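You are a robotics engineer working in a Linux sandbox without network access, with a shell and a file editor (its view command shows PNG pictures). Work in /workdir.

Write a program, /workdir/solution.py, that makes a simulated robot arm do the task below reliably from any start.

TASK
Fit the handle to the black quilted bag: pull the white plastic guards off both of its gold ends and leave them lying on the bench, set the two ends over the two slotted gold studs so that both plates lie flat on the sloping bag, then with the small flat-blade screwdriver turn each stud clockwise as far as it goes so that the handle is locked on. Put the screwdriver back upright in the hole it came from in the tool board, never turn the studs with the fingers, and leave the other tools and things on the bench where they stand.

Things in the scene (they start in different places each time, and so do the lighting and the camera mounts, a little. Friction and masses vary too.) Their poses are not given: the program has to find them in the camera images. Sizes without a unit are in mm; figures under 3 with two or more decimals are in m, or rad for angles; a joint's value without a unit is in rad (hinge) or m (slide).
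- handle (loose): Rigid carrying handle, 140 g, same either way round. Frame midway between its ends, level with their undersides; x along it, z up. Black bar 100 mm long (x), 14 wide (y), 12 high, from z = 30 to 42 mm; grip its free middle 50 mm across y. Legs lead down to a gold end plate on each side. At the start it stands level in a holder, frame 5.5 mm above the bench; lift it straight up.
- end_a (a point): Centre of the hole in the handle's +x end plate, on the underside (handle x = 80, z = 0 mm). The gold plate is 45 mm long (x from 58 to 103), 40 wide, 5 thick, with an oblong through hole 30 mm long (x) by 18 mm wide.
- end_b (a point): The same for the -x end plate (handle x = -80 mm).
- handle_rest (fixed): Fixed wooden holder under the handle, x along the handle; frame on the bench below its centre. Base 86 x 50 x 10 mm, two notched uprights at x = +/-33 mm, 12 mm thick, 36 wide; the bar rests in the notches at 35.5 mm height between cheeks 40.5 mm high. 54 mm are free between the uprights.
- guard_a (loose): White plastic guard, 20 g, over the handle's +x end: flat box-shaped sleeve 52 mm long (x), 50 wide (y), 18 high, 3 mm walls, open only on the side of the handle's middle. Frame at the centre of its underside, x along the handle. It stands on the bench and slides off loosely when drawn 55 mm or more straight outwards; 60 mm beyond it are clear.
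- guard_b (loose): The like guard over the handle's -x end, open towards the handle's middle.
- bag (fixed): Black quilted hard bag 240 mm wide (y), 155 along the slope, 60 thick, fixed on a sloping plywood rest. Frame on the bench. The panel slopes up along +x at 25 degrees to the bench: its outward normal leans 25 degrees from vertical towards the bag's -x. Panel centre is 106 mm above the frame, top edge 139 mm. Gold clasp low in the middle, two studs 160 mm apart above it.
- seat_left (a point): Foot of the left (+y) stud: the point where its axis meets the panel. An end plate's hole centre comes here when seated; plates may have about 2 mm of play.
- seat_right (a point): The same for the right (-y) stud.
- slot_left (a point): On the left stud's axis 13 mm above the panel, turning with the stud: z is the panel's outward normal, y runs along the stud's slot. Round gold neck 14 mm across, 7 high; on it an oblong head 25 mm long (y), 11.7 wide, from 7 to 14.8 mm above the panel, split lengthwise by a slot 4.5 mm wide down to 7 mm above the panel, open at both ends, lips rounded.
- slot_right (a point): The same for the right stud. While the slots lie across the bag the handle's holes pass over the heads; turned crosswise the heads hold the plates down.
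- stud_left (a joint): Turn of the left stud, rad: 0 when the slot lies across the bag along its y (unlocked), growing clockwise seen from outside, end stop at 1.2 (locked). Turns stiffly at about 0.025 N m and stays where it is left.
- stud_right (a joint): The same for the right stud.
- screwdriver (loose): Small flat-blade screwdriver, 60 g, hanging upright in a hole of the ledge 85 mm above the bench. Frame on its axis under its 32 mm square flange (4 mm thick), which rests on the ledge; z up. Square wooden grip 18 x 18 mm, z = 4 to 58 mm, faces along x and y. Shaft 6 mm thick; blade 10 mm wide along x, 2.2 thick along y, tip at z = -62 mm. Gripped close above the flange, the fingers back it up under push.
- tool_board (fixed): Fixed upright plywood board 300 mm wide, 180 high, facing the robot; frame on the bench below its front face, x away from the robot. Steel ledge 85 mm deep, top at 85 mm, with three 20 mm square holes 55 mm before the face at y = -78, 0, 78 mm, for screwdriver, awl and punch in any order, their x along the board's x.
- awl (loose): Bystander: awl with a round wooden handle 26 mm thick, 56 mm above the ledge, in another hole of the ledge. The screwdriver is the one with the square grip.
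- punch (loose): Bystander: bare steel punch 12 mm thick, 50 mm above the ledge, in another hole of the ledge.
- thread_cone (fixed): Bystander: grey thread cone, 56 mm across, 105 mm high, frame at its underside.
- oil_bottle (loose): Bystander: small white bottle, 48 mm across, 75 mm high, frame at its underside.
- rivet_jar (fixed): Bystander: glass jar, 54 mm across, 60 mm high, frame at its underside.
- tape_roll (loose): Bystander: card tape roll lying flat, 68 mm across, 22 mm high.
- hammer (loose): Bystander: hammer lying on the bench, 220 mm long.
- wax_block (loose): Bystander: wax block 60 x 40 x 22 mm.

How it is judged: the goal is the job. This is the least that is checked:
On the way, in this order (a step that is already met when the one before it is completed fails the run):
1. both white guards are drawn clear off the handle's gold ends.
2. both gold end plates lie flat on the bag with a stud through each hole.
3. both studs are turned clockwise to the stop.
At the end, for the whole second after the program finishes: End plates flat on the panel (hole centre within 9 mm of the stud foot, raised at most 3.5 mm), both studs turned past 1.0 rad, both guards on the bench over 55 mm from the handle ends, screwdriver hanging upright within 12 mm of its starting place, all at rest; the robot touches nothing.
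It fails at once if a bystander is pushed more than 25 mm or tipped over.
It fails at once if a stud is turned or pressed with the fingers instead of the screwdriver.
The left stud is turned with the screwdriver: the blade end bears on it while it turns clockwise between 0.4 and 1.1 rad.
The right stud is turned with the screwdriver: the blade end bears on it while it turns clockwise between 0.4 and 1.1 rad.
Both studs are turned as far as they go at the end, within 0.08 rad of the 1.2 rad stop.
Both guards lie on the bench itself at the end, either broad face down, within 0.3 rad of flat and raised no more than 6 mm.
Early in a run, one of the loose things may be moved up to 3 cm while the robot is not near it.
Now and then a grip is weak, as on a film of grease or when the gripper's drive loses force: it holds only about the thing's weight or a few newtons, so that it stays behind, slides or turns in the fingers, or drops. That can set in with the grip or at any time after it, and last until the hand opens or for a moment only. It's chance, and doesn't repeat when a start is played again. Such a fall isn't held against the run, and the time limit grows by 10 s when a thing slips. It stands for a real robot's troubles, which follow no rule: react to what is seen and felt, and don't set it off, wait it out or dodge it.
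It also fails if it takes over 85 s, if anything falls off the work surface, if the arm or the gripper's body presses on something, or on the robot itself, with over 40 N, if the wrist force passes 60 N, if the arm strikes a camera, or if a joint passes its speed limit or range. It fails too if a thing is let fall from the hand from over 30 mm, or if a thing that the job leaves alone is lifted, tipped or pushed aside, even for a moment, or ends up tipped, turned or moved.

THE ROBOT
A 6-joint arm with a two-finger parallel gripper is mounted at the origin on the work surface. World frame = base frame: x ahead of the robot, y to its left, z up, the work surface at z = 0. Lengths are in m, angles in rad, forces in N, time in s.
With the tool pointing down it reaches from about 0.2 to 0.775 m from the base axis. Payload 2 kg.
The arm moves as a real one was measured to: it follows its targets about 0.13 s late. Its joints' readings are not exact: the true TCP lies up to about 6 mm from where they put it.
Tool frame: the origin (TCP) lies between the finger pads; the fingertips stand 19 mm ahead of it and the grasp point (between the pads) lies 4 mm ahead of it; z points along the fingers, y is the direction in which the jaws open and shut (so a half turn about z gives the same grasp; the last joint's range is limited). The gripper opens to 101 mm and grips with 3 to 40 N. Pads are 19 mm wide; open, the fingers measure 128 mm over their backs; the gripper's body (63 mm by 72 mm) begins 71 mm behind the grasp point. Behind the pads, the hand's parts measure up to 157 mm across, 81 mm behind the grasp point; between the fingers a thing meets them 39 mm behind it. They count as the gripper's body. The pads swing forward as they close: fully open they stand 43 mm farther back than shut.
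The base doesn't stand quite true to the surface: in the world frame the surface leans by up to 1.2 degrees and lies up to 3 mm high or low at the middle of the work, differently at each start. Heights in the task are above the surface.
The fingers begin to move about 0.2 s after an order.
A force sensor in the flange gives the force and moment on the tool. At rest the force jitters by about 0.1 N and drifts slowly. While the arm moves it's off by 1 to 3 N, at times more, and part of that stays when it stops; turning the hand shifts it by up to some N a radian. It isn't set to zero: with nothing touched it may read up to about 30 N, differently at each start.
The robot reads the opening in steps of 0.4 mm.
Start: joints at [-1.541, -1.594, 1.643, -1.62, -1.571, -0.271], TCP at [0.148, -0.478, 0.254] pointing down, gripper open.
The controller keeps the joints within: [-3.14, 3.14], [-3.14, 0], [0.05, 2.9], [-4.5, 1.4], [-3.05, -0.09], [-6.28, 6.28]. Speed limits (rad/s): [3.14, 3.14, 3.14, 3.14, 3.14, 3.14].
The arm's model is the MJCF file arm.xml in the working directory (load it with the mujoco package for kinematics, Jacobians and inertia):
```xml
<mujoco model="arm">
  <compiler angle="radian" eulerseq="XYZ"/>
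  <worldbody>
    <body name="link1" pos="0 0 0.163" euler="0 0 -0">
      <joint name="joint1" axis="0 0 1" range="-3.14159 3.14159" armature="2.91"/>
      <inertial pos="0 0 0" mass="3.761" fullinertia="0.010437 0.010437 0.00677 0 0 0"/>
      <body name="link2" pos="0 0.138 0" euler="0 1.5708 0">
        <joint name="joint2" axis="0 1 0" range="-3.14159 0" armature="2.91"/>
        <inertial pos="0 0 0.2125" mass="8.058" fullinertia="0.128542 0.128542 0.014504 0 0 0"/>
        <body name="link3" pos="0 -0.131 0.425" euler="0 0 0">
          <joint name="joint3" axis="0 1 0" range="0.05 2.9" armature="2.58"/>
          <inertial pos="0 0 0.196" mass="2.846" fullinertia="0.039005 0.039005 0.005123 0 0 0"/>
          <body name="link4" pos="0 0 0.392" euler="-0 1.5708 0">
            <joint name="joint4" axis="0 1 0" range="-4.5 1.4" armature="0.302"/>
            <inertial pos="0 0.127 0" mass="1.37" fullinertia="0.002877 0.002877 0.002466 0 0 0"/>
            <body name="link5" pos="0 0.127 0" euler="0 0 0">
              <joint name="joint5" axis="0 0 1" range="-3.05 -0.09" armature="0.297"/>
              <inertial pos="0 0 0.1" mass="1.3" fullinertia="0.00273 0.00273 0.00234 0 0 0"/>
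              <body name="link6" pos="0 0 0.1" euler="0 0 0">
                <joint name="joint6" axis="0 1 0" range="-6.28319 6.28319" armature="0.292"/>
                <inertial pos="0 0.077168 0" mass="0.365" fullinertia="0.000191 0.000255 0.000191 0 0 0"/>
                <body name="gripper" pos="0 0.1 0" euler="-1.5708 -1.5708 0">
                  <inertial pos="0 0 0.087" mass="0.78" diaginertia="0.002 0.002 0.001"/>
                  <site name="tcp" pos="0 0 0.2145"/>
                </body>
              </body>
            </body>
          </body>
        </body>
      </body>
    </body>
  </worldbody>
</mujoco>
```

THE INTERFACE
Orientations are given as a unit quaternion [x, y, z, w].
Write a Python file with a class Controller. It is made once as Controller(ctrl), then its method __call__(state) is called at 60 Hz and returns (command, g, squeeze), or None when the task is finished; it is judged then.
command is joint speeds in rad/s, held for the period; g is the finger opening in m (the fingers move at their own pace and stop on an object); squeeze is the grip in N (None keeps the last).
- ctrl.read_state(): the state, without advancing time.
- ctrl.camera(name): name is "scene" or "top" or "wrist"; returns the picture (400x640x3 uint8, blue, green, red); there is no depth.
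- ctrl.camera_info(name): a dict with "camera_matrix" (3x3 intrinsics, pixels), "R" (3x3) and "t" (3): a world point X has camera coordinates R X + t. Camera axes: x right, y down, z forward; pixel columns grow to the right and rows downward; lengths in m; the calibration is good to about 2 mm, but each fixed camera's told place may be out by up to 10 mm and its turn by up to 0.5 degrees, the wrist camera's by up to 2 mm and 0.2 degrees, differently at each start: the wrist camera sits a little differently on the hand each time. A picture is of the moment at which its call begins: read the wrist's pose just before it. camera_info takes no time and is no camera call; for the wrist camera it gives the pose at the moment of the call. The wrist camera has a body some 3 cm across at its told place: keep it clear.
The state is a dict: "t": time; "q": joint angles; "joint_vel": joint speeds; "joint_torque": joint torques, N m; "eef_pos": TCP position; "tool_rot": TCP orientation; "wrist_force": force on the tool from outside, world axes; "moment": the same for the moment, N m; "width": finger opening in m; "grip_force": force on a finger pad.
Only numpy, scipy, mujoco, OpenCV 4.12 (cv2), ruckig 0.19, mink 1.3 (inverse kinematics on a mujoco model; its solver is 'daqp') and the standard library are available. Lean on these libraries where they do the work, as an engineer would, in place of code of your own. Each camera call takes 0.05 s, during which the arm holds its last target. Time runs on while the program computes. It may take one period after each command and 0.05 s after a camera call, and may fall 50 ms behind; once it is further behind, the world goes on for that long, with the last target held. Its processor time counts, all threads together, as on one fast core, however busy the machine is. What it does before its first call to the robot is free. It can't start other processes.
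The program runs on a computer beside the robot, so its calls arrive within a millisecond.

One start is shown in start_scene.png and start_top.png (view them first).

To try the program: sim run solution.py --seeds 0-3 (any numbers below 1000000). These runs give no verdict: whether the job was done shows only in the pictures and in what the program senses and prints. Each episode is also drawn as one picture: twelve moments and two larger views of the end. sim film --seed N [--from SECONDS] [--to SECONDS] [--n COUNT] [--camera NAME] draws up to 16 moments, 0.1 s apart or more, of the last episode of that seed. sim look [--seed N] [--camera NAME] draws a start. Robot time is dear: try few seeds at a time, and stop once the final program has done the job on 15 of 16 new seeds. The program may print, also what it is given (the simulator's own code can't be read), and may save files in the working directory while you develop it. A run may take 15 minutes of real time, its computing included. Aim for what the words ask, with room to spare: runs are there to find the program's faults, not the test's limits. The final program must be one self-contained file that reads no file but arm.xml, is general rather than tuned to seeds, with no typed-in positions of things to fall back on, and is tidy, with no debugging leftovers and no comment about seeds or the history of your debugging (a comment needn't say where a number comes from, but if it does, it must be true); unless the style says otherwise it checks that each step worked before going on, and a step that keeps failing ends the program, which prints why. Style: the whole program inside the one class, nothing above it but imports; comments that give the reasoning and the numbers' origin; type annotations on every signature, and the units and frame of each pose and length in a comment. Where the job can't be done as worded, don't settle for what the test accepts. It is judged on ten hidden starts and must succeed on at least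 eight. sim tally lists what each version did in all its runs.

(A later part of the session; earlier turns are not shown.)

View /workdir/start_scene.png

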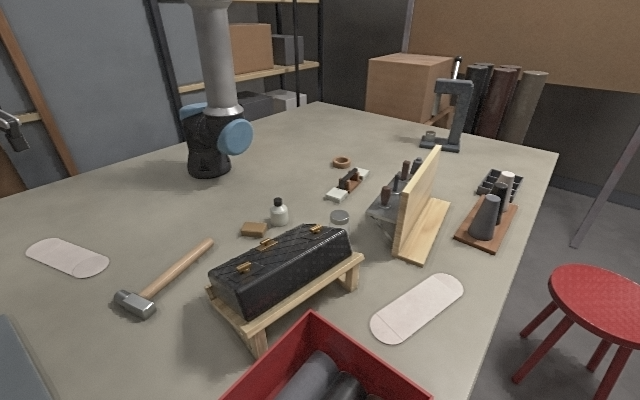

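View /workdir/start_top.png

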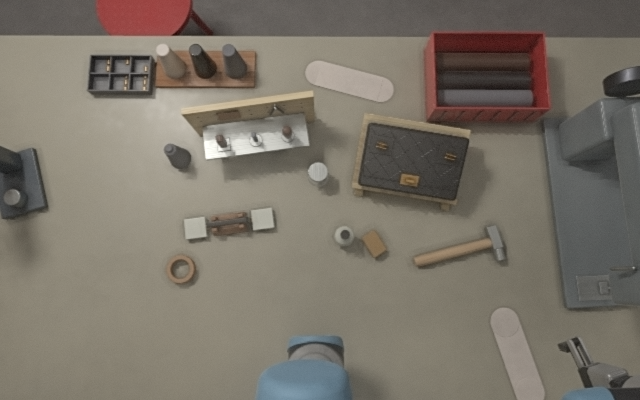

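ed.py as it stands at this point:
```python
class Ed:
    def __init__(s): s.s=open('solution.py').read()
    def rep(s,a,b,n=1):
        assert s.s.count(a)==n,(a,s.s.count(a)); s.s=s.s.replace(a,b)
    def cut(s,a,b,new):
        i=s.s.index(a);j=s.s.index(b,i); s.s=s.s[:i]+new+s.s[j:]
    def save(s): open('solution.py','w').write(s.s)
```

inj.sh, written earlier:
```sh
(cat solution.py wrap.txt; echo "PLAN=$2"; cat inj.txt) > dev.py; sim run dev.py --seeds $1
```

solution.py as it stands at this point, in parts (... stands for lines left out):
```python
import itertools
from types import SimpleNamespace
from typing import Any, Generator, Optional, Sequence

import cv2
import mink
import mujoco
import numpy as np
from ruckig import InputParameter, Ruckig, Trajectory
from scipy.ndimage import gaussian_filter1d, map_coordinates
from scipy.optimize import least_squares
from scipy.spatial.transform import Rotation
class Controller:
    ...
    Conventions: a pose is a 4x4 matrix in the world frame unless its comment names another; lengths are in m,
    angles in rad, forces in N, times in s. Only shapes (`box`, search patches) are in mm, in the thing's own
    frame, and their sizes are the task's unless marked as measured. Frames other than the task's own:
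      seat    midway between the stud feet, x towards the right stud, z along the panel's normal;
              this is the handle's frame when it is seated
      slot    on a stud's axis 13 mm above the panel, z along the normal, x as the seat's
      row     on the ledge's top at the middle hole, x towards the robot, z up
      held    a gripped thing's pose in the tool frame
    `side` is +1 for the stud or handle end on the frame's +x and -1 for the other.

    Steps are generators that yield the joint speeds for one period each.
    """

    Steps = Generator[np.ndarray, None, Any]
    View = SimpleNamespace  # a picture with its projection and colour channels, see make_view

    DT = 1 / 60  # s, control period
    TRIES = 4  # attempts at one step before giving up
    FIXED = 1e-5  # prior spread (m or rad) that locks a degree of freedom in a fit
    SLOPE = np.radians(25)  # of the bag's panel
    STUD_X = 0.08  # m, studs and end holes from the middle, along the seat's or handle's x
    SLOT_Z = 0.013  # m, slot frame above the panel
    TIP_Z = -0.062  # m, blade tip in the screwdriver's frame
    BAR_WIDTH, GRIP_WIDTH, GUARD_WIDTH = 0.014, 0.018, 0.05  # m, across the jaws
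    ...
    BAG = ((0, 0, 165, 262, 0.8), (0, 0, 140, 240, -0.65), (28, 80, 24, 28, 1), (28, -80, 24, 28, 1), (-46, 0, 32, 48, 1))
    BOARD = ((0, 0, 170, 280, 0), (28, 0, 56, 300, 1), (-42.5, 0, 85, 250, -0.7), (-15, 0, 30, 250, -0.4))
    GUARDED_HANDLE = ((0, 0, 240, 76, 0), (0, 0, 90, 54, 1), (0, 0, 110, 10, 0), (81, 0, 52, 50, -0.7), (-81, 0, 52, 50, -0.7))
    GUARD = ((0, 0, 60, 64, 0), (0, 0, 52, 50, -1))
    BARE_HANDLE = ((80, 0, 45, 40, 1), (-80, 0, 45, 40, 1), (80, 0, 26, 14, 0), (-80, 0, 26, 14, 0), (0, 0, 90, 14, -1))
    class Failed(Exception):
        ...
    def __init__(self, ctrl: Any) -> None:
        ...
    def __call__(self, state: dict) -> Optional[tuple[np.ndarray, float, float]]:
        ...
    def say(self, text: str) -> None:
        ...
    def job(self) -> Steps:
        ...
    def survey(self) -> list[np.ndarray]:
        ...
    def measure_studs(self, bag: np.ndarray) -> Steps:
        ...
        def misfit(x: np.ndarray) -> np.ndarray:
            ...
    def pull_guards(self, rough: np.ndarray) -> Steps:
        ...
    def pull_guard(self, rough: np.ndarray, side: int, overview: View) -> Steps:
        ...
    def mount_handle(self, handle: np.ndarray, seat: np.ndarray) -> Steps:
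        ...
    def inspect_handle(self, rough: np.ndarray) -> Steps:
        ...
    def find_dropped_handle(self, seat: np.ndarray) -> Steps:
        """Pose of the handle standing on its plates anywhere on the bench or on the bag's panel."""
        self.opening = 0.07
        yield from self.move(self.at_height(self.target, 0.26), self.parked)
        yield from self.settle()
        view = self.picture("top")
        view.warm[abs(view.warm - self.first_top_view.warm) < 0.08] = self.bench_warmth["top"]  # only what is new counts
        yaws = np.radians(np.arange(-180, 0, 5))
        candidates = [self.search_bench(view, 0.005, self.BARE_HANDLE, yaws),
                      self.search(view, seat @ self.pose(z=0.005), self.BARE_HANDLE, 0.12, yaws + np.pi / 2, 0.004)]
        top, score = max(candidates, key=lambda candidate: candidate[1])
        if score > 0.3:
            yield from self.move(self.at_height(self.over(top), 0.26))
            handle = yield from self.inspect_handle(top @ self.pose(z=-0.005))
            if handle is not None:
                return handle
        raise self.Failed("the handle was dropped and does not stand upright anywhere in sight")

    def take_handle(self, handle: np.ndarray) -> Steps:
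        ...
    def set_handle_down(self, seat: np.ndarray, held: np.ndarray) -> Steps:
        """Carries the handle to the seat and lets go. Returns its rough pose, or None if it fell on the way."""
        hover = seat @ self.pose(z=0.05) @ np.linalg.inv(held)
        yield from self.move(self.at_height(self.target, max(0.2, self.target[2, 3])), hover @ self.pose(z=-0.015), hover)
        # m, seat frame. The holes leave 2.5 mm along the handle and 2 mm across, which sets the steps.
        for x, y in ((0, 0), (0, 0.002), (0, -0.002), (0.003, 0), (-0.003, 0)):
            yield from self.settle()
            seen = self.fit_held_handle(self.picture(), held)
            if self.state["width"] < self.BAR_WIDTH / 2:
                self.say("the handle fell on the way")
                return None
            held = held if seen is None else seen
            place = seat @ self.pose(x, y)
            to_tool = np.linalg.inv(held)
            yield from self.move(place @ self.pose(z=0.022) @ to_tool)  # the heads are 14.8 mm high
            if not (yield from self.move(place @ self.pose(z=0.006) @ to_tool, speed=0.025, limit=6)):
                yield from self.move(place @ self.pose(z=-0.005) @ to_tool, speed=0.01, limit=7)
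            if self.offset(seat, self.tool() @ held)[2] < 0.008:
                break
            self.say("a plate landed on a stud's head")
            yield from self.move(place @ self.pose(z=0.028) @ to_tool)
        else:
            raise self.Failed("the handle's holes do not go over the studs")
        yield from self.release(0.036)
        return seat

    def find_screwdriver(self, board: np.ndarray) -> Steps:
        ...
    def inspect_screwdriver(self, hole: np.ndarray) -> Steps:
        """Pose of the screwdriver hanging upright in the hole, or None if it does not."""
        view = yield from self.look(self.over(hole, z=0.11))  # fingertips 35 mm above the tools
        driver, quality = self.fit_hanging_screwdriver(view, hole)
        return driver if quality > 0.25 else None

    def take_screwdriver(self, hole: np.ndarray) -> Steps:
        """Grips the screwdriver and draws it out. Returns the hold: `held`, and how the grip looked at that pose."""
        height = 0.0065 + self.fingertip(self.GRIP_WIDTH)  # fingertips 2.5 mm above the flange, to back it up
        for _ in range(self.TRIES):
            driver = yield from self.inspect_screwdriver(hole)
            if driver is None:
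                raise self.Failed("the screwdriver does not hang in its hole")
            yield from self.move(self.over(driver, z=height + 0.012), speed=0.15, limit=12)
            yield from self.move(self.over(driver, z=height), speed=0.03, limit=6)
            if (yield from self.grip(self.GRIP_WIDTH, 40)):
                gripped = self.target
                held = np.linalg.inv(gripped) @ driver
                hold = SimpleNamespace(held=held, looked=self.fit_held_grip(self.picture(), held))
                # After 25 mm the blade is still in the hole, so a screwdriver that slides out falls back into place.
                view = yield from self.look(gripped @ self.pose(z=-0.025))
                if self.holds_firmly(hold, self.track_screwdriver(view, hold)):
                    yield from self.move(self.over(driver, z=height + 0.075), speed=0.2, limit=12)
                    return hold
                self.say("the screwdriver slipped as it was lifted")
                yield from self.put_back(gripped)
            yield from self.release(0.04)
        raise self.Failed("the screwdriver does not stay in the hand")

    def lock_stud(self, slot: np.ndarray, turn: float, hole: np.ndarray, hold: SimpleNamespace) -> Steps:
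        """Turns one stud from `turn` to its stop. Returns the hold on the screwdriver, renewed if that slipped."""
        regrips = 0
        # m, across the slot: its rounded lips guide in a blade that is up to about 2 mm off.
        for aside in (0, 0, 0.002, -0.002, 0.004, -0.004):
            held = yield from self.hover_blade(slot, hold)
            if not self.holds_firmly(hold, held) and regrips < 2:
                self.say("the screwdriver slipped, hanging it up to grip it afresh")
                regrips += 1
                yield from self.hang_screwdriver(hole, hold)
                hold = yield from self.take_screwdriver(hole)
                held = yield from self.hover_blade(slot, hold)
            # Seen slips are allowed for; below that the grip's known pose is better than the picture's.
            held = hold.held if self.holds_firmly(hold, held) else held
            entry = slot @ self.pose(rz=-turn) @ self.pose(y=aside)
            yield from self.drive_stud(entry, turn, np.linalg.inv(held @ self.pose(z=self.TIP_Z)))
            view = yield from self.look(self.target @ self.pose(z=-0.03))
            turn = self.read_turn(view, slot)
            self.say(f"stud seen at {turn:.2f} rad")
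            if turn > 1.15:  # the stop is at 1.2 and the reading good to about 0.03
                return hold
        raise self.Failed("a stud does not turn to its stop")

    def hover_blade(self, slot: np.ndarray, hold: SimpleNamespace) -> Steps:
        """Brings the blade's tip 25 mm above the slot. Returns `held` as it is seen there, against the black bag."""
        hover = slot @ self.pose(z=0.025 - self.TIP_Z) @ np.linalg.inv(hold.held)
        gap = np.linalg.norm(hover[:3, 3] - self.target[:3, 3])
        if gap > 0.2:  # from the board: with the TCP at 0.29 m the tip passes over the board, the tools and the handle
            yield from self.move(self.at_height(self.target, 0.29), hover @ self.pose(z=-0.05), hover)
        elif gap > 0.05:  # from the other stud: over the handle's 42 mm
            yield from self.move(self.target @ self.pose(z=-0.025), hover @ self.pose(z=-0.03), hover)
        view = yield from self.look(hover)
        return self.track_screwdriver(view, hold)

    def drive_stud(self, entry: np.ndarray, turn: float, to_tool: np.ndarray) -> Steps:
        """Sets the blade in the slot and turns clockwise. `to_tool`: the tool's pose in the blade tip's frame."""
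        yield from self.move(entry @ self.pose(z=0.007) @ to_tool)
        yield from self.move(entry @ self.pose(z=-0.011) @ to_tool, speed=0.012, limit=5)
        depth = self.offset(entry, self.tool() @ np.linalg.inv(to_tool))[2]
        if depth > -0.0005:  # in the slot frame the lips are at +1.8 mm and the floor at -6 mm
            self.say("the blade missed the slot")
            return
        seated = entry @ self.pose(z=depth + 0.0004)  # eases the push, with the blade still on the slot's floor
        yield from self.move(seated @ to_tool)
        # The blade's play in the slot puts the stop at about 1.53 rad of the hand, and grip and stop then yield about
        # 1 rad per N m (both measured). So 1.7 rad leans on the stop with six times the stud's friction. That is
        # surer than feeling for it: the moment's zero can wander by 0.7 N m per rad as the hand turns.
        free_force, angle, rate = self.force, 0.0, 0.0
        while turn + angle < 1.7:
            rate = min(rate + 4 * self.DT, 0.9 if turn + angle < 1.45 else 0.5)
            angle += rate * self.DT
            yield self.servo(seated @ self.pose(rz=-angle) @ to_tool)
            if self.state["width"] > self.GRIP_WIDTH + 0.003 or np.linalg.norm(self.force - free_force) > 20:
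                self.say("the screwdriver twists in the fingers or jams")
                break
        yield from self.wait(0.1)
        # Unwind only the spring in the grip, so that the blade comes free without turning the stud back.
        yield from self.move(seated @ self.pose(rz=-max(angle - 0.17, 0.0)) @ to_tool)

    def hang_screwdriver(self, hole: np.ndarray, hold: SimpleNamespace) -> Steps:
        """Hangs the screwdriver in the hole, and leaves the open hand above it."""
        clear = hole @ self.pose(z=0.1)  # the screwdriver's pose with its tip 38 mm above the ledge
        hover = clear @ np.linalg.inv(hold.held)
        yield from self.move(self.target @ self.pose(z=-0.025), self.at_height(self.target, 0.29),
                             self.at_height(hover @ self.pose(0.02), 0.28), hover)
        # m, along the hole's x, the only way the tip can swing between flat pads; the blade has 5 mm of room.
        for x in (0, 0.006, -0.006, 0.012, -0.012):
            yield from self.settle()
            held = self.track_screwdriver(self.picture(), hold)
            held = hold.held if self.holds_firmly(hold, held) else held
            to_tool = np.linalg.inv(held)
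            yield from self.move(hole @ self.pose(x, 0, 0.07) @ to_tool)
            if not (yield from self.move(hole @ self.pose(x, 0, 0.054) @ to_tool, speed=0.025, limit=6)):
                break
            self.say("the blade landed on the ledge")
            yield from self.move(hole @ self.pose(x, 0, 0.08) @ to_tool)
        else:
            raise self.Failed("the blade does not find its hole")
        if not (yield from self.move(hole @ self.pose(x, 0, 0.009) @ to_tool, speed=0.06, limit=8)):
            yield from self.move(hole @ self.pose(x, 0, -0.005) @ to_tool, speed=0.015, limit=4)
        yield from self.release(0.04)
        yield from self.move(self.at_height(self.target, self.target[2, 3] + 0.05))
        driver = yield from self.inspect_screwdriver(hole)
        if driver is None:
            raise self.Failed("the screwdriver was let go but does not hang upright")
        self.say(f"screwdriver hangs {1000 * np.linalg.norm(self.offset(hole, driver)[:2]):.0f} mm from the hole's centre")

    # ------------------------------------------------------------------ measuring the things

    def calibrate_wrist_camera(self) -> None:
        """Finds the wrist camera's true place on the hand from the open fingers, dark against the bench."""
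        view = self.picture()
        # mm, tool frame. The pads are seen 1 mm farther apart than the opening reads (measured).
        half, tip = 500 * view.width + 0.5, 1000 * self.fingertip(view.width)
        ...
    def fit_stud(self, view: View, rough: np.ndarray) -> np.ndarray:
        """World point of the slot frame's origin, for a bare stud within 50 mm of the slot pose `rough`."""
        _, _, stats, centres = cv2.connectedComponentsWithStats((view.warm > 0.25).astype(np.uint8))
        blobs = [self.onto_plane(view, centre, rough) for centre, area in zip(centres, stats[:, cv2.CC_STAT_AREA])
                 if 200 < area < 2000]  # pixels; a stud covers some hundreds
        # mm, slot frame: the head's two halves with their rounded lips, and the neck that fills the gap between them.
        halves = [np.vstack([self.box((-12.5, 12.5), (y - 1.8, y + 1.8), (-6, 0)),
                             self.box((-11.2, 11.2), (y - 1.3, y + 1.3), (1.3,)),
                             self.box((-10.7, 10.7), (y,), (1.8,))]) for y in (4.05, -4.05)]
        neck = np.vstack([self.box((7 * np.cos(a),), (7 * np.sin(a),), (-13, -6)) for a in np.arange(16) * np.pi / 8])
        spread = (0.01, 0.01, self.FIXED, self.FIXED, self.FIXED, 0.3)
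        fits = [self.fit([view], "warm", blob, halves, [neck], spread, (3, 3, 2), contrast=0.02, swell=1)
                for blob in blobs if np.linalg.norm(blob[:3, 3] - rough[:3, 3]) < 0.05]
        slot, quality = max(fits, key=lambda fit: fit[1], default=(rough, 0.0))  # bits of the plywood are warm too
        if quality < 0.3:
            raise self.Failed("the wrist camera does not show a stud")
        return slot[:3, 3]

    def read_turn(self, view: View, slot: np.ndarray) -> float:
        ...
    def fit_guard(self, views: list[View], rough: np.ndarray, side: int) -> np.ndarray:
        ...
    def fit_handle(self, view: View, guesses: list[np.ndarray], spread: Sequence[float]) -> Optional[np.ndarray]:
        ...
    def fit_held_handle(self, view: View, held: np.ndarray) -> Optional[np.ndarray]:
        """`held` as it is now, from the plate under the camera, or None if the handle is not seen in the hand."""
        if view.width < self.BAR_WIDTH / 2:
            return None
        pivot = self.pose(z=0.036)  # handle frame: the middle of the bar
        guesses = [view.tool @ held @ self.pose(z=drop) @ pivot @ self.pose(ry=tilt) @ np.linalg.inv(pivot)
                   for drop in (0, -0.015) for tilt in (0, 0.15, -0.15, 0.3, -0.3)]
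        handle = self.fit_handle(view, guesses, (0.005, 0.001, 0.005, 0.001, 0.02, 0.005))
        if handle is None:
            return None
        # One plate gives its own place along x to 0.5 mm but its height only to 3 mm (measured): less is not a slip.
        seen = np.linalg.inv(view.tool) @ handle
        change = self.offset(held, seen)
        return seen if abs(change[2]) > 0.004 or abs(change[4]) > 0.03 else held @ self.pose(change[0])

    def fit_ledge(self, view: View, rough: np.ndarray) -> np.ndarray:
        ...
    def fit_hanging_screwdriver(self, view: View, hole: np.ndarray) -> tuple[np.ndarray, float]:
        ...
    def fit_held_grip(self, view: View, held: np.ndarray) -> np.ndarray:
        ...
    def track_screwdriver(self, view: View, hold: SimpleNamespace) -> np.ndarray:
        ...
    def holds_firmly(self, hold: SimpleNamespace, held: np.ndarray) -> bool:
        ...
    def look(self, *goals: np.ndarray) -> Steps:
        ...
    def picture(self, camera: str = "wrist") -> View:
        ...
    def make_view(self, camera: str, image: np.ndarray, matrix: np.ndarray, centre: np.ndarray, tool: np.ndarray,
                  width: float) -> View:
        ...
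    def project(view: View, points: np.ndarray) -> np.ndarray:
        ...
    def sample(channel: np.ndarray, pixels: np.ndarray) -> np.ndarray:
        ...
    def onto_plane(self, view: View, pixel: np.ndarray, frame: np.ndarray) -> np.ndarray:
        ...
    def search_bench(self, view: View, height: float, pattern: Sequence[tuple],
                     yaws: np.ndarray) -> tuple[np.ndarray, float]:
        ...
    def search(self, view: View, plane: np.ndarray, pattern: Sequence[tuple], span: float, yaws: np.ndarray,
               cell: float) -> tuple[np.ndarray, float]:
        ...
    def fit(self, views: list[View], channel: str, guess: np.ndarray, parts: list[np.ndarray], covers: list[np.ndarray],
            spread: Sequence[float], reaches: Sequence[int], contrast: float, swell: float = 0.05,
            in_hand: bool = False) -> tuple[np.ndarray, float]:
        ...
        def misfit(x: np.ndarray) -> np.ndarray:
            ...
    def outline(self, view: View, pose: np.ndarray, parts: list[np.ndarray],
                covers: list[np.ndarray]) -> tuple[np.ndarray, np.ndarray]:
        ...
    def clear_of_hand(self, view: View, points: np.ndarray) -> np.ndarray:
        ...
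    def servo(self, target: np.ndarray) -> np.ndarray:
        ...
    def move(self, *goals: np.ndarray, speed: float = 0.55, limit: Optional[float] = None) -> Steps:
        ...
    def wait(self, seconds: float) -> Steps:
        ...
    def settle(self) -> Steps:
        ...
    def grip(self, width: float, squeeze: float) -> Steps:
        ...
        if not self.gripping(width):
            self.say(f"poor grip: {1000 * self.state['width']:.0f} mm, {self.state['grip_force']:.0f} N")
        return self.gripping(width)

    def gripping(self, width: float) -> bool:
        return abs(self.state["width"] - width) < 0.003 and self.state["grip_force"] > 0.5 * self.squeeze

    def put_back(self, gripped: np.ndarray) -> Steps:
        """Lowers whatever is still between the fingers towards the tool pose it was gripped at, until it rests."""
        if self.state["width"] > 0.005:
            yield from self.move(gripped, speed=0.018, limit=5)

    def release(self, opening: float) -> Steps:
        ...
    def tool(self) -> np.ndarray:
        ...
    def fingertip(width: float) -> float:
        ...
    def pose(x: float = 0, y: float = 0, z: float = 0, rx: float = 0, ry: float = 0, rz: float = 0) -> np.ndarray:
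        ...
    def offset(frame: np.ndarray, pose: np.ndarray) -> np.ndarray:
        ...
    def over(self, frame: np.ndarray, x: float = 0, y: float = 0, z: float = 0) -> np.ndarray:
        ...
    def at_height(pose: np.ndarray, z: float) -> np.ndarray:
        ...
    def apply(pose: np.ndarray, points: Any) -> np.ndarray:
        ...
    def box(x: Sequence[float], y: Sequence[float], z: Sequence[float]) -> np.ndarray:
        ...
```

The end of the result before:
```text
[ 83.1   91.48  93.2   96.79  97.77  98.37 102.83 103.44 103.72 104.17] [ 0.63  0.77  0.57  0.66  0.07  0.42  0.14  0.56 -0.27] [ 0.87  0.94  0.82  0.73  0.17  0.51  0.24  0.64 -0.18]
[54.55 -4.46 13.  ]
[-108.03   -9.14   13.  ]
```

```bash
cd /workdir; python - <<'E'
from ed import Ed
e=Ed();rep=e.rep
rep('''                    yield from self.move(self.over(driver, z=height + 0.075), speed=0.2, limit=12)
                    return hold
''','''                    yield from self.move(self.over(driver, z=height + 0.075), speed=0.2, limit=12)
                    if not self.empty_handed():
                        return hold
''')
rep('''            if self.state["width"] < self.BAR_WIDTH / 2:
''','''            if self.empty_handed():
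''')
rep('''        if self.state["width"] > 0.005:
''','''        if not self.empty_handed():
''')
rep('''    def put_back''','''    def empty_handed(self) -> bool:
        """Whether the closing fingers have passed the thinnest thing they ever hold, the 14 mm bar."""
        return self.state["width"] < 0.009

    def put_back''')
rep('''        if view.width < self.BAR_WIDTH / 2:
''','''        if self.empty_handed():
''')
e.cut("        # m, along the hole's x","    # ------------------------------------------------------------------ measuring",'''        yield from self.lower_into_hole(hole, hold)
        yield from self.release(0.04)
        driver = yield from self.inspect_screwdriver(hole)
        if driver is None:
            raise self.Failed("the screwdriver fell, or does not hang upright in its hole")
        self.say(f"screwdriver hangs {1000 * np.linalg.norm(self.offset(hole, driver)[:2]):.0f} mm from the hole's centre")

    def lower_into_hole(self, hole: np.ndarray, hold: SimpleNamespace) -> Steps:
        """Lowers the screwdriver until its flange rests on the ledge. Stops short if it has left the hand."""
        # m, along the hole's x, the only way the tip can swing between flat pads; the blade has 5 mm of room.
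        for x in (0, 0.006, -0.006, 0.012, -0.012):
            yield from self.settle()
            if self.empty_handed():
                return
            held = self.track_screwdriver(self.picture(), hold)
            to_tool = np.linalg.inv(hold.held if self.holds_firmly(hold, held) else held)
            yield from self.move(hole @ self.pose(x, 0, 0.07) @ to_tool)  # the tip meets the ledge's level at 62 mm
            if (yield from self.move(hole @ self.pose(x, 0, 0.054) @ to_tool, speed=0.025, limit=6)):
                self.say("the blade landed on the ledge")
                yield from self.move(hole @ self.pose(x, 0, 0.08) @ to_tool)
                continue
            for z, speed, limit in ((0.009, 0.05, 8), (-0.005, 0.015, 4)):
                if self.empty_handed() or (yield from self.move(hole @ self.pose(x, 0, z) @ to_tool, speed=speed, limit=limit)):
                    break
            return
        raise self.Failed("the blade does not find its hole")

''')
rep('''        view = yield from self.look(self.over(hole, z=0.11))  # fingertips 35 mm above the tools
''','''        above = self.over(hole, z=0.11)  # fingertips 35 mm above the tools
        view = yield from self.look(self.at_height(self.target, above[2, 3]), above)
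''')
rep('''            if not self.holds_firmly(hold, held) and regrips < 2:''','''            if self.empty_handed() or (not self.holds_firmly(hold, held) and regrips < 2):''')
e.save()
E
cat > inj2.txt <<'E'
Logged=Controller
class Controller(Logged):
    n1=0;n2=0
    def set_handle_down(s,seat,held):
        s.n1+=1
        return (yield from super().set_handle_down(seat@s.pose(y=OFF if s.n1==1 else 0),held))
    def drive_stud(s,entry,turn,to_tool):
        s.n2+=1
        if s.n2==1: entry=entry@s.pose(y=.0042)
        if s.n2==3: turn+=.7
        return (yield from super().drive_stud(entry,turn,to_tool))
E
(cat solution.py wrap.txt; echo OFF=.0055; cat inj2.txt) > dev.py; sim run dev.py --seeds 210
sh inj.sh 206 "dict(handle=(.75,20,.02),driver=(.9,25,.026))"
```

```text
seed 210: ran (66.01 s, 0.06 s of it while the program computed)
  peaks (forces smoothed over 0.04 s; joint_speed as a share of its limit): {'wrist_N': 20.78, 'joint_speed': 0.77}
  printed:
     10.4 s  guard drawn off by 60 mm
     15.2 s  guard drawn off by 60 mm
     22.6 s  a plate landed on a stud's head
     24.3 s  a plate landed on a stud's head
     27.4 s  handle seated, its ends 1.8 and -2.1 mm up
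     37.8 s  the blade missed the slot
     38.5 s  stud seen at 0.06 rad
     44.4 s  stud seen at 1.18 rad
     51.2 s  stud seen at 0.70 rad
     57.8 s  stud seen at 1.18 rad
     64.6 s  screwdriver hangs 0 mm from the hole's centre
     64.6 s  done: handle locked on, screwdriver back in its hole
    tag 11183 da0:0.82 wa2:0.71 wa2:0.87 wa3:0.76 wa3:0.72 wa3:0.00 wa4:0.76 wa5:0.72 wh7:1.00 wh8:1.00 wh9:0.71 wh10:0.98 go11:0.93 go12:1.00 go13:1.00 go14:1.00 go15:1.00 go16:1.00 st17:0.48 st17:0.47 st17:0.93 br17:0.96 br17:0.32 br17:0.00 br18:0.25 br19:0.86 br20:0.86 br32:0.84
    [(22, [0.0, 0.0, -0.0]), (23, [0.0, 0.0, -0.0]), (25, [0.0, 0.0, -0.0]), (27, [0.7, 0.0, -0.0]), (29, [0.3, 0.0, -0.0]), (31, [0.3, 0.0, -0.0])]
seed 210 drawn, picture: /workdir/pics/film_38_210.png
1 run
seed 206: ran (78.59 s, 0.09 s of it while the program computed)
  peaks (forces smoothed over 0.04 s; joint_speed as a share of its limit): {'wrist_N': 25.38, 'joint_speed': 0.77}
  printed:
     10.4 s  guard drawn off by 60 mm
     15.2 s  guard drawn off by 60 mm
       inject handle 19.0667 [0.47 0.18 0.07]
       ** force loss at 19.28 [0.47 0.18 0.07] 0.014391000000000001
     21.2 s  the handle fell on the way
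     21.2 s  the handle is not seated, fetching it again
       ** force loss at 28.5 [0.47 0.18 0.03] 0.013689000000000002
     29.1 s  the handle slipped as it was lifted
     30.4 s  the handle is not seated, fetching it again
     39.3 s  handle seated, its ends 0.3 and -1.0 mm up
       inject driver 45.6667 [0.65 0.07 0.13]
       ** force loss at 45.88 [0.65 0.07 0.15] 0.018252
     48.4 s  the screwdriver slipped, hanging it up to grip it afresh
     51.7 s  screwdriver hangs 1 mm from the hole's centre
     62.9 s  stud seen at 1.22 rad
     70.5 s  stud seen at 1.22 rad
     77.2 s  screwdriver hangs 0 mm from the hole's centre
     77.2 s  done: handle locked on, screwdriver back in its hole
    tag 99551 da0:0.93 wa2:0.80 wa2:0.78 wa3:0.77 wa3:0.72 wa4:0.74 wa5:0.79 wh7:0.97 wh8:0.78 wh9:0.73 wh10:0.99 go11:0.94 go12:1.00 go15:0.94 go17:0.94 go18:1.00 go19:1.00 go20:1.00 st21:0.99 br21:0.00 br21:0.27 br21:0.63 br22:0.26 br23:0.82 br24:0.85 br28:0.76 br29:0.83 br37:0.72
    [(26, [0.0, 0.0, -0.0]), (27, [12.2, -0.0, 34.9]), (31, [0.3, 0.0, -0.3]), (32, [0.0, 0.0, -0.5]), (34, [0.7, -0.0, -0.3]), (36, [0.3, 0.0, -0.3])]
seed 206 drawn, picture: /workdir/pics/film_39_206.png
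1 run
```

```bash
cd /workdir; python - <<'E'
from ed import Ed
e=Ed();rep=e.rep
rep('''"""Brings the blade's tip 25 mm above the slot. Returns `held` as it is seen there, against the black bag."""
        hover = slot @ self.pose(z=0.025 - self.TIP_Z) @ np.linalg.inv(hold.held)
''','''"""Brings the blade above the slot pose. Returns `held` as it is seen there, against the black bag."""
        # 45 mm under the tip leave room for a screwdriver that has slid down in the fingers on the way.
        hover = slot @ self.pose(z=0.045 - self.TIP_Z) @ np.linalg.inv(hold.held)
''')
rep("hover @ self.pose(z=-0.05), hover)","hover @ self.pose(z=-0.03), hover)")
rep("self.target @ self.pose(z=-0.025), hover @ self.pose(z=-0.03), hover)","self.target @ self.pose(z=-0.025), hover @ self.pose(z=-0.01), hover)")
rep("import itertools\n","import itertools\nfrom operator import itemgetter\n")
rep("key=lambda candidate: candidate[1]","key=itemgetter(1)")
rep("key=lambda fit: fit[1]","key=itemgetter(1)")
rep("with six times the stud's friction","with several times the stud's friction")
rep("      held    a gripped thing's pose in the tool frame\n","      held    a gripped thing's pose in the tool frame\n      hold    the screwdriver's `held` when it was gripped, and `looked`, the same pose as the camera then saw it\n")
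rep("Returns the hold: `held`, and how the grip looked at that pose.","Returns the hold.")
rep("    Steps are generators","    `a @ self.pose(x, y, z)` shifts a along its own axes, so a negative z backs a tool pose away.\n\n    Steps are generators")
rep("for the other.\n\n    `a @","for the other.\n    `a @")
e.save()
E
awk 'length>120{print FILENAME": "FNR": "length}' solution.py; grep -n lambda solution.py; sed -n 1,400p solution.py
```

```text
solution.py: 52: 122
solution.py: 54: 127
solution.py: 215: 122
solution.py: 227: 121
solution.py: 260: 122
solution.py: 403: 123
solution.py: 420: 128
import itertools
from operator import itemgetter
from types import SimpleNamespace
from typing import Any, Generator, Optional, Sequence

import cv2
import mink
import mujoco
import numpy as np
from ruckig import InputParameter, Ruckig, Trajectory
from scipy.ndimage import gaussian_filter1d, map_coordinates
from scipy.optimize import least_squares
from scipy.spatial.transform import Rotation


class Controller:
    """Fits the handle to the bag and locks it with the screwdriver.

    The top camera gives rough places. Everything that is touched is then measured with the wrist camera from
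    close to the arm pose that will touch it, so that the joints' reading errors (up to 6 mm) cancel.

    Conventions: a pose is a 4x4 matrix in the world frame unless its comment names another; lengths are in m,
    angles in rad, forces in N, times in s. Only shapes (`box`, search patches) are in mm, in the thing's own
    frame, and their sizes are the task's unless marked as measured. Frames other than the task's own:
      seat    midway between the stud feet, x towards the right stud, z along the panel's normal;
              this is the handle's frame when it is seated
      slot    on a stud's axis 13 mm above the panel, z along the normal, x as the seat's
      row     on the ledge's top at the middle hole, x towards the robot, z up
      held    a gripped thing's pose in the tool frame
      hold    the screwdriver's `held` when it was gripped, and `looked`, the same pose as the camera then saw it
    `side` is +1 for the stud or handle end on the frame's +x and -1 for the other.
    `a @ self.pose(x, y, z)` shifts a along its own axes, so a negative z backs a tool pose away.

    Steps are generators that yield the joint speeds for one period each.
    """

    Steps = Generator[np.ndarray, None, Any]
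    View = SimpleNamespace  # a picture with its projection and colour channels, see make_view

    DT = 1 / 60  # s, control period
    TRIES = 4  # attempts at one step before giving up
    FIXED = 1e-5  # prior spread (m or rad) that locks a degree of freedom in a fit
    SLOPE = np.radians(25)  # of the bag's panel
    STUD_X = 0.08  # m, studs and end holes from the middle, along the seat's or handle's x
    SLOT_Z = 0.013  # m, slot frame above the panel
    TIP_Z = -0.062  # m, blade tip in the screwdriver's frame
    BAR_WIDTH, GRIP_WIDTH, GUARD_WIDTH = 0.014, 0.018, 0.05  # m, across the jaws

    # Search patterns: (x, y, length along x, length along y, warmth), mm, later patches painted over earlier.
    # Warmth is +1 for wood and gold, 0 for the bench, -0.4 to -1 for black, white and steel. These levels, the rest's
    # rim, the places of the studs and clasp along the slope and the ledge's 250 mm width are from camera pictures.
    BAG = ((0, 0, 165, 262, 0.8), (0, 0, 140, 240, -0.65), (28, 80, 24, 28, 1), (28, -80, 24, 28, 1), (-46, 0, 32, 48, 1))
    BOARD = ((0, 0, 170, 280, 0), (28, 0, 56, 300, 1), (-42.5, 0, 85, 250, -0.7), (-15, 0, 30, 250, -0.4))
    GUARDED_HANDLE = ((0, 0, 240, 76, 0), (0, 0, 90, 54, 1), (0, 0, 110, 10, 0), (81, 0, 52, 50, -0.7), (-81, 0, 52, 50, -0.7))
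    GUARD = ((0, 0, 60, 64, 0), (0, 0, 52, 50, -1))
    BARE_HANDLE = ((80, 0, 45, 40, 1), (-80, 0, 45, 40, 1), (80, 0, 26, 14, 0), (-80, 0, 26, 14, 0), (0, 0, 90, 14, -1))

    class Failed(Exception):
        """A step could not be done; the message says why."""

    def __init__(self, ctrl: Any) -> None:
        cv2.setNumThreads(1)  # processor time counts for all threads together
        model = mujoco.MjModel.from_xml_path("arm.xml")
        self.arm = mink.Configuration(model)  # the commanded joint angles, which the real arm follows late
        self.ik_task = mink.FrameTask("tcp", "site", position_cost=1.0, orientation_cost=0.3)
        self.ik_limits = [mink.ConfigurationLimit(model),  # 2.6 rad/s leaves room below the joints' 3.14
                          mink.VelocityLimit(model, {f"joint{i}": 2.6 for i in range(1, 7)})]
        self.ctrl = ctrl
        self.state = ctrl.read_state()
        self.arm.update(np.array(self.state["q"]))
        self.target = self.arm.get_transform_frame_to_world("tcp", "site").as_matrix()  # commanded tool pose
        self.parked = self.target  # the start pose, which leaves the top camera a free view
        self.opening, self.squeeze = 0.101, 20.0  # m, N: the standing order to the gripper
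        self.force = np.array(self.state["wrist_force"])  # N, world axes, smoothed and not zeroed
        self.camera_shift = np.zeros(3)  # m, tool frame: the wrist camera's true place less its told one
        self.bench_warmth: dict[str, float] = {}  # by camera
        self.first_top_view: Optional[SimpleNamespace] = None
        self.steps = self.job()

    def __call__(self, state: dict) -> Optional[tuple[np.ndarray, float, float]]:
        self.state = state
        self.force = self.force + 0.5 * (state["wrist_force"] - self.force)
        try:
            speeds = next(self.steps, None)
        except self.Failed as why:
            self.say(f"giving up: {why}")
            return None
        return None if speeds is None else (speeds, self.opening, self.squeeze)

    def say(self, text: str) -> None:
        print(f"{self.state['t']:5.1f} s  {text}")

    # ------------------------------------------------------------------ the job

    def job(self) -> Steps:
        self.calibrate_wrist_camera()
        bag, board, handle = self.survey()
        seat, slots, turns = yield from self.measure_studs(bag)
        handle = yield from self.pull_guards(handle)
        yield from self.mount_handle(handle, seat)
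        hole = yield from self.find_screwdriver(board)
        hold = yield from self.take_screwdriver(hole)
        for side in (1, -1):
            hold = yield from self.lock_stud(slots[side], turns[side], hole, hold)
        yield from self.hang_screwdriver(hole, hold)
        self.say("done: handle locked on, screwdriver back in its hole")

    def survey(self) -> list[np.ndarray]:
        """Rough poses (about 20 mm, 5 degrees) of the panel's centre, the ledge's back edge and the guards' tops."""
        view = self.first_top_view = self.picture("top")
        facing = np.radians(np.arange(-60, 61, 5))  # bag and board face the robot
        any_way = np.radians(np.arange(-180, 0, 5))  # the handle is the same either way round
        found = []
        for name, height, pattern, yaws in (("bag", 0.106, self.BAG, facing), ("tool board", 0.085, self.BOARD, facing),
                                            ("handle", 0.018, self.GUARDED_HANDLE, any_way)):
            pose, score = self.search_bench(view, height, pattern, yaws)
            if score < 0.35:
                raise self.Failed(f"the top camera does not show the {name}")
            found.append(pose)
        return found

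    def measure_studs(self, bag: np.ndarray) -> Steps:
        """Returns the seat pose, and by side the slot pose and the stud's turn, measured while the studs are bare."""
        # The studs stand about 33 mm up the slope from the panel's centre (measured); this only aims the camera.
        seat = bag @ self.pose(ry=-self.SLOPE) @ self.pose(0.033, rz=-np.pi / 2)
        spread = np.array([0.03, 0.03, 0.01, self.FIXED, 0.01, 0.2])
        sightings = []  # (view, side, pixel of the slot's centre, weights of its column and row)

        def misfit(x: np.ndarray) -> np.ndarray:
            moved = seat @ self.pose(*x)
            gaps = [weight * (self.project(view, self.apply(moved, (side * self.STUD_X, 0, self.SLOT_Z))) - pixel)
                    for view, side, pixel, weight in sightings]
            return np.concatenate(gaps + [0.2 * x / spread])

        # A high view centres the hand. Then one view of both studs from where the handle will be set down, and one of
        # each from where the blade will enter it. The arm's error across the seat differs by 2 mm between these poses
        # (measured), so the single views only add the studs' heights (picture rows) to the seat; each then gives its
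        # own slot's place.
        for x, z, sides, weight in ((0.02, 0.15, (1, -1), (0.1, 0.1)), (0.02, 0.11, (1, -1), (1, 1)),
                                    (self.STUD_X, 0.11, (1,), (0, 1)), (-self.STUD_X, 0.11, (-1,), (0, 1))):
            view = yield from self.look(self.over(seat, x, 0, z))
            for side in sides:
                centre = self.fit_stud(view, seat @ self.pose(side * self.STUD_X, 0, self.SLOT_Z))
                sightings.append((view, side, self.project(view, centre), np.array(weight)))
            seat = seat @ self.pose(*least_squares(misfit, np.zeros(6), x_scale=spread).x)
        slots, turns = {}, {}
        for view, side, pixel, _ in sightings[-2:]:
            slots[side] = self.onto_plane(view, pixel, seat @ self.pose(z=self.SLOT_Z))
            turns[side] = self.read_turn(view, slots[side])
        return seat, slots, turns

    def pull_guards(self, rough: np.ndarray) -> Steps:
        """Draws both guards off; `rough` is the handle's place at the guards' tops. Returns the handle's pose."""
        self.opening = 0.064  # 7 mm of room on each side of a guard
        above = self.over(rough, 0.04, 0, 0.125)  # from here both guards are in the picture
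        overview = yield from self.look(self.at_height(above, 0.22), above)
        top, score = self.search(overview, rough, self.GUARDED_HANDLE, 0.05, np.radians(np.arange(-18, 19, 1.5)), 0.002)
        if score < 0.3:
            raise self.Failed("the wrist camera does not show the handle")
        base = top @ self.pose(z=-0.018)  # on the bench under the handle's middle
        starts = []
        for side in (1, -1):
            starts.append((yield from self.pull_guard(base @ self.pose(0.081 * side), side, overview)))
        base[:3, 3] = (starts[0][:3, 3] + starts[1][:3, 3]) / 2
        return base @ self.pose(z=0.0055)

    def pull_guard(self, rough: np.ndarray, side: int, overview: View) -> Steps:
        """Draws one guard 60 mm outwards along the bench. Returns the pose it started from."""
        view = yield from self.look(self.over(rough, z=0.08))
        start = guard = self.fit_guard([overview, view], rough, side)
        goal = start @ self.pose(0.06 * side)
        height = 0.006 + self.fingertip(self.GUARD_WIDTH)  # fingertips 6 mm above the bench
        for _ in range(self.TRIES):
            x, y = self.offset(start, guard)[:2]  # the jaws stay square to the handle and straighten the guard
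            yield from self.move(self.over(start, x, y, height + 0.014))
            yield from self.move(self.over(start, x, y, height), speed=0.035, limit=8)
            if (yield from self.grip(self.GUARD_WIDTH, 15)):
                # Rising 1 mm on the way allows for the bench's lean; the sleeve has 2.5 mm of room under the plate.
                yield from self.move(self.over(goal, z=height + 0.001), speed=0.12, limit=12)
            yield from self.release(0.064)
            view = yield from self.look(self.target @ self.pose(z=-0.06))
            guard = self.fit_guard([view], start @ self.pose(0.03 * side), side)
            drawn = side * self.offset(start, guard)[0]
            if drawn > 0.057:
                self.say(f"guard drawn off by {1000 * drawn:.0f} mm")
                return start
            self.say(f"guard came only {1000 * drawn:.0f} mm, gripping again")
        raise self.Failed("a guard does not come off")

    def mount_handle(self, handle: np.ndarray, seat: np.ndarray) -> Steps:
        """Brings the handle from its rough pose to the seat, fetching it again from wherever a slip leaves it."""
        handle = yield from self.inspect_handle(handle)
        for _ in range(self.TRIES + 1):
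            if handle is None:
                handle = yield from self.find_dropped_handle(seat)
            held = yield from self.take_handle(handle)
            if held is not None:
                handle = yield from self.set_handle_down(seat, held)
            if handle is not None:
                handle = yield from self.inspect_handle(handle)
            if handle is not None:
                # m, seat frame. A hole lets its stud through within 3 mm; a plate caught on a head is 15 mm up.
                ends = self.apply(np.linalg.inv(seat) @ handle, [(self.STUD_X, 0, 0), (-self.STUD_X, 0, 0)])
                errors = ends - [(self.STUD_X, 0, 0), (-self.STUD_X, 0, 0)]
                if np.all(abs(errors) < (0.006, 0.005, 0.006)):
                    self.say(f"handle seated, its ends {1000 * errors[0, 2]:.1f} and {1000 * errors[1, 2]:.1f} mm up")
                    return
            self.say("the handle is not seated, fetching it again")
        raise self.Failed("the handle does not get seated")

    def inspect_handle(self, rough: np.ndarray) -> Steps:
        """Pose of the handle standing within 30 mm of `rough`, or None if it is not there."""
        self.opening = 0.07  # the far plate shows between the fingers
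        view = yield from self.look(self.target @ self.pose(z=-0.04), self.over(rough, 0.025, 0, 0.115))
        top, _ = self.search(view, rough @ self.pose(z=0.005), self.BARE_HANDLE, 0.03, np.arange(-0.3, 0.31, 0.03), 0.002)
        found = top @ self.pose(z=-0.005)
        # One end may rest on a stud's head or an upright: 15 mm over 160 mm is 0.09 rad.
        guesses = [rough, found] + [found @ self.pose(z=0.007, ry=tilt) for tilt in (0.09, -0.09)]
        return self.fit_handle(view, guesses, (0.01, 0.01, 0.01, 0.003, 0.02, 0.1))

    def find_dropped_handle(self, seat: np.ndarray) -> Steps:
        """Pose of the handle standing on its plates anywhere on the bench or on the bag's panel."""
        self.opening = 0.07
        yield from self.move(self.at_height(self.target, 0.26), self.parked)
        yield from self.settle()
        view = self.picture("top")
        view.warm[abs(view.warm - self.first_top_view.warm) < 0.08] = self.bench_warmth["top"]  # only what is new counts
        yaws = np.radians(np.arange(-180, 0, 5))
        candidates = [self.search_bench(view, 0.005, self.BARE_HANDLE, yaws),
                      self.search(view, seat @ self.pose(z=0.005), self.BARE_HANDLE, 0.12, yaws + np.pi / 2, 0.004)]
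        top, score = max(candidates, key=itemgetter(1))
        if score > 0.3:
            yield from self.move(self.at_height(self.over(top), 0.26))
            handle = yield from self.inspect_handle(top @ self.pose(z=-0.005))
            if handle is not None:
                return handle
        raise self.Failed("the handle was dropped and does not stand upright anywhere in sight")

    def take_handle(self, handle: np.ndarray) -> Steps:
        """Grips the bar and lifts it 35 mm. Returns `held`, or None with the handle left where it was."""
        self.opening = 0.034
        height = 0.033  # TCP above the plates' undersides: the bar (30 to 42 mm) lies well inside the pads
        yield from self.move(self.over(handle, z=0.085), self.over(handle, z=height + 0.016))
        yield from self.move(self.over(handle, z=height), speed=0.035, limit=8)
        if (yield from self.grip(self.BAR_WIDTH, 40)):
            gripped = self.target
            held = np.linalg.inv(gripped) @ handle
            view = yield from self.look(gripped @ self.pose(z=-0.035))
            seen = self.fit_held_handle(view, held)
            if seen is not None and abs(self.offset(held, seen)[2]) < 0.006 and self.gripping(self.BAR_WIDTH):
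                return seen
            self.say("the handle slipped as it was lifted")
            yield from self.put_back(gripped)
        yield from self.release(0.036)
        return None

    def set_handle_down(self, seat: np.ndarray, held: np.ndarray) -> Steps:
        """Carries the handle to the seat and lets go. Returns its rough pose, or None if it fell on the way."""
        hover = seat @ self.pose(z=0.05) @ np.linalg.inv(held)
        yield from self.move(self.at_height(self.target, max(0.2, self.target[2, 3])), hover @ self.pose(z=-0.015), hover)
        # m, seat frame. The holes leave 2.5 mm along the handle and 2 mm across, which sets the steps.
        for x, y in ((0, 0), (0, 0.002), (0, -0.002), (0.003, 0), (-0.003, 0)):
            yield from self.settle()
            seen = self.fit_held_handle(self.picture(), held)
            if self.empty_handed():
                self.say("the handle fell on the way")
                return None
            held = held if seen is None else seen
            place = seat @ self.pose(x, y)
            to_tool = np.linalg.inv(held)
            yield from self.move(place @ self.pose(z=0.022) @ to_tool)  # the heads are 14.8 mm high
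            if not (yield from self.move(place @ self.pose(z=0.006) @ to_tool, speed=0.025, limit=6)):
                yield from self.move(place @ self.pose(z=-0.005) @ to_tool, speed=0.01, limit=7)
            if self.offset(seat, self.tool() @ held)[2] < 0.008:
                break
            self.say("a plate landed on a stud's head")
            yield from self.move(place @ self.pose(z=0.028) @ to_tool)
        else:
            raise self.Failed("the handle's holes do not go over the studs")
        yield from self.release(0.036)
        return seat

    def find_screwdriver(self, board: np.ndarray) -> Steps:
        """Pose of the hole (on the ledge's top, axes as the row's) that holds the tool with the square grip."""
        self.opening = 0.1  # takes the fingers out of the picture
        row = board @ self.pose(-0.055, rz=np.pi)  # the camera stays on the robot's side of the board
        view = yield from self.look(self.at_height(self.target, 0.26), self.over(row, -0.01, 0, 0.15))
        row = self.fit_ledge(view, row)
        self.opening = 0.04
        holes = [row @ self.pose(y=y) for y in (-0.078, 0, 0.078)]
        # The bare punch scores nothing. Seen aslant, the awl's outline can pass for the square grip's, so both
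        # wooden tools are also looked at head-on, the likelier last, and that view counts double.
        scores = np.array([self.fit_hanging_screwdriver(view, hole)[1] for hole in holes])
        for i in np.argsort(scores)[1:]:
            view = yield from self.look(self.over(holes[i], z=0.11))
            scores[i] += 2 * self.fit_hanging_screwdriver(view, holes[i])[1]
        if max(scores) < 0.9:
            raise self.Failed("no tool on the ledge has a square grip")
        return holes[np.argmax(scores)]

    def inspect_screwdriver(self, hole: np.ndarray) -> Steps:
        """Pose of the screwdriver hanging upright in the hole, or None if it does not."""
        above = self.over(hole, z=0.11)  # fingertips 35 mm above the tools
        view = yield from self.look(self.at_height(self.target, above[2, 3]), above)
        driver, quality = self.fit_hanging_screwdriver(view, hole)
        return driver if quality > 0.25 else None

    def take_screwdriver(self, hole: np.ndarray) -> Steps:
        """Grips the screwdriver and draws it out. Returns the hold."""
        height = 0.0065 + self.fingertip(self.GRIP_WIDTH)  # fingertips 2.5 mm above the flange, to back it up
        for _ in range(self.TRIES):
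            driver = yield from self.inspect_screwdriver(hole)
            if driver is None:
                raise self.Failed("the screwdriver does not hang in its hole")
            yield from self.move(self.over(driver, z=height + 0.012), speed=0.15, limit=12)
            yield from self.move(self.over(driver, z=height), speed=0.03, limit=6)
            if (yield from self.grip(self.GRIP_WIDTH, 40)):
                gripped = self.target
                held = np.linalg.inv(gripped) @ driver
                hold = SimpleNamespace(held=held, looked=self.fit_held_grip(self.picture(), held))
                # After 25 mm the blade is still in the hole, so a screwdriver that slides out falls back into place.
                view = yield from self.look(gripped @ self.pose(z=-0.025))
                if self.holds_firmly(hold, self.track_screwdriver(view, hold)):
                    yield from self.move(self.over(driver, z=height + 0.075), speed=0.2, limit=12)
                    if not self.empty_handed():
                        return hold
                self.say("the screwdriver slipped as it was lifted")
                yield from self.put_back(gripped)
            yield from self.release(0.04)
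        raise self.Failed("the screwdriver does not stay in the hand")

    def lock_stud(self, slot: np.ndarray, turn: float, hole: np.ndarray, hold: SimpleNamespace) -> Steps:
        """Turns one stud from `turn` to its stop. Returns the hold on the screwdriver, renewed if that slipped."""
        regrips = 0
        # m, across the slot: its rounded lips guide in a blade that is up to about 2 mm off.
        for aside in (0, 0, 0.002, -0.002, 0.004, -0.004):
            held = yield from self.hover_blade(slot, hold)
            if self.empty_handed() or (not self.holds_firmly(hold, held) and regrips < 2):
                self.say("the screwdriver slipped, hanging it up to grip it afresh")
                regrips += 1
                yield from self.hang_screwdriver(hole, hold)
                hold = yield from self.take_screwdriver(hole)
                held = yield from self.hover_blade(slot, hold)
            # Seen slips are allowed for; below that the grip's known pose is better than the picture's.
            held = hold.held if self.holds_firmly(hold, held) else held
            entry = slot @ self.pose(rz=-turn) @ self.pose(y=aside)
            yield from self.drive_stud(entry, turn, np.linalg.inv(held @ self.pose(z=self.TIP_Z)))
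            view = yield from self.look(self.target @ self.pose(z=-0.03))
            turn = self.read_turn(view, slot)
            self.say(f"stud seen at {turn:.2f} rad")
            if turn > 1.15:  # the stop is at 1.2 and the reading good to about 0.03
                return hold
        raise self.Failed("a stud does not turn to its stop")

    def hover_blade(self, slot: np.ndarray, hold: SimpleNamespace) -> Steps:
        """Brings the blade above the slot pose. Returns `held` as it is seen there, against the black bag."""
        # 45 mm under the tip leave room for a screwdriver that has slid down in the fingers on the way.
        hover = slot @ self.pose(z=0.045 - self.TIP_Z) @ np.linalg.inv(hold.held)
        gap = np.linalg.norm(hover[:3, 3] - self.target[:3, 3])
        if gap > 0.2:  # from the board: with the TCP at 0.29 m the tip passes over the board, the tools and the handle
            yield from self.move(self.at_height(self.target, 0.29), hover @ self.pose(z=-0.03), hover)
        elif gap > 0.05:  # from the other stud: over the handle's 42 mm
            yield from self.move(self.target @ self.pose(z=-0.025), hover @ self.pose(z=-0.01), hover)
        view = yield from self.look(hover)
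        return self.track_screwdriver(view, hold)

    def drive_stud(self, entry: np.ndarray, turn: float, to_tool: np.ndarray) -> Steps:
        """Sets the blade in the slot and turns clockwise. `to_tool`: the tool's pose in the blade tip's frame."""
        yield from self.move(entry @ self.pose(z=0.007) @ to_tool)
        yield from self.move(entry @ self.pose(z=-0.011) @ to_tool, speed=0.012, limit=5)
        depth = self.offset(entry, self.tool() @ np.linalg.inv(to_tool))[2]
        if depth > -0.0005:  # in the slot frame the lips are at +1.8 mm and the floor at -6 mm
            self.say("the blade missed the slot")
            return
        seated = entry @ self.pose(z=depth + 0.0004)  # eases the push, with the blade still on the slot's floor
        yield from self.move(seated @ to_tool)
        # The blade's play in the slot puts the stop at about 1.53 rad of the hand, and grip and stop then yield about
        # 1 rad per N m (both measured). So 1.7 rad leans on the stop with several times the stud's friction. That is
        # surer than feeling for it: the moment's zero can wander by 0.7 N m per rad as the hand turns.
        free_force, angle, rate = self.force, 0.0, 0.0
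        while turn + angle < 1.7:
            rate = min(rate + 4 * self.DT, 0.9 if turn + angle < 1.45 else 0.5)
            angle += rate * self.DT
            yield self.servo(seated @ self.pose(rz=-angle) @ to_tool)
            if self.state["width"] > self.GRIP_WIDTH + 0.003 or np.linalg.norm(self.force - free_force) > 20:
                self.say("the screwdriver twists in the fingers or jams")
                break
        yield from self.wait(0.1)
        # Unwind only the spring in the grip, so that the blade comes free without turning the stud back.
        yield from self.move(seated @ self.pose(rz=-max(angle - 0.17, 0.0)) @ to_tool)

    def hang_screwdriver(self, hole: np.ndarray, hold: SimpleNamespace) -> Steps:
        """Hangs the screwdriver in the hole, and leaves the open hand above it."""
        clear = hole @ self.pose(z=0.1)  # the screwdriver's pose with its tip 38 mm above the ledge
        hover = clear @ np.linalg.inv(hold.held)
        yield from self.move(self.target @ self.pose(z=-0.025), self.at_height(self.target, 0.29),
                             self.at_height(hover @ self.pose(0.02), 0.28), hover)
        yield from self.lower_into_hole(hole, hold)
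        yield from self.release(0.04)
        driver = yield from self.inspect_screwdriver(hole)
```

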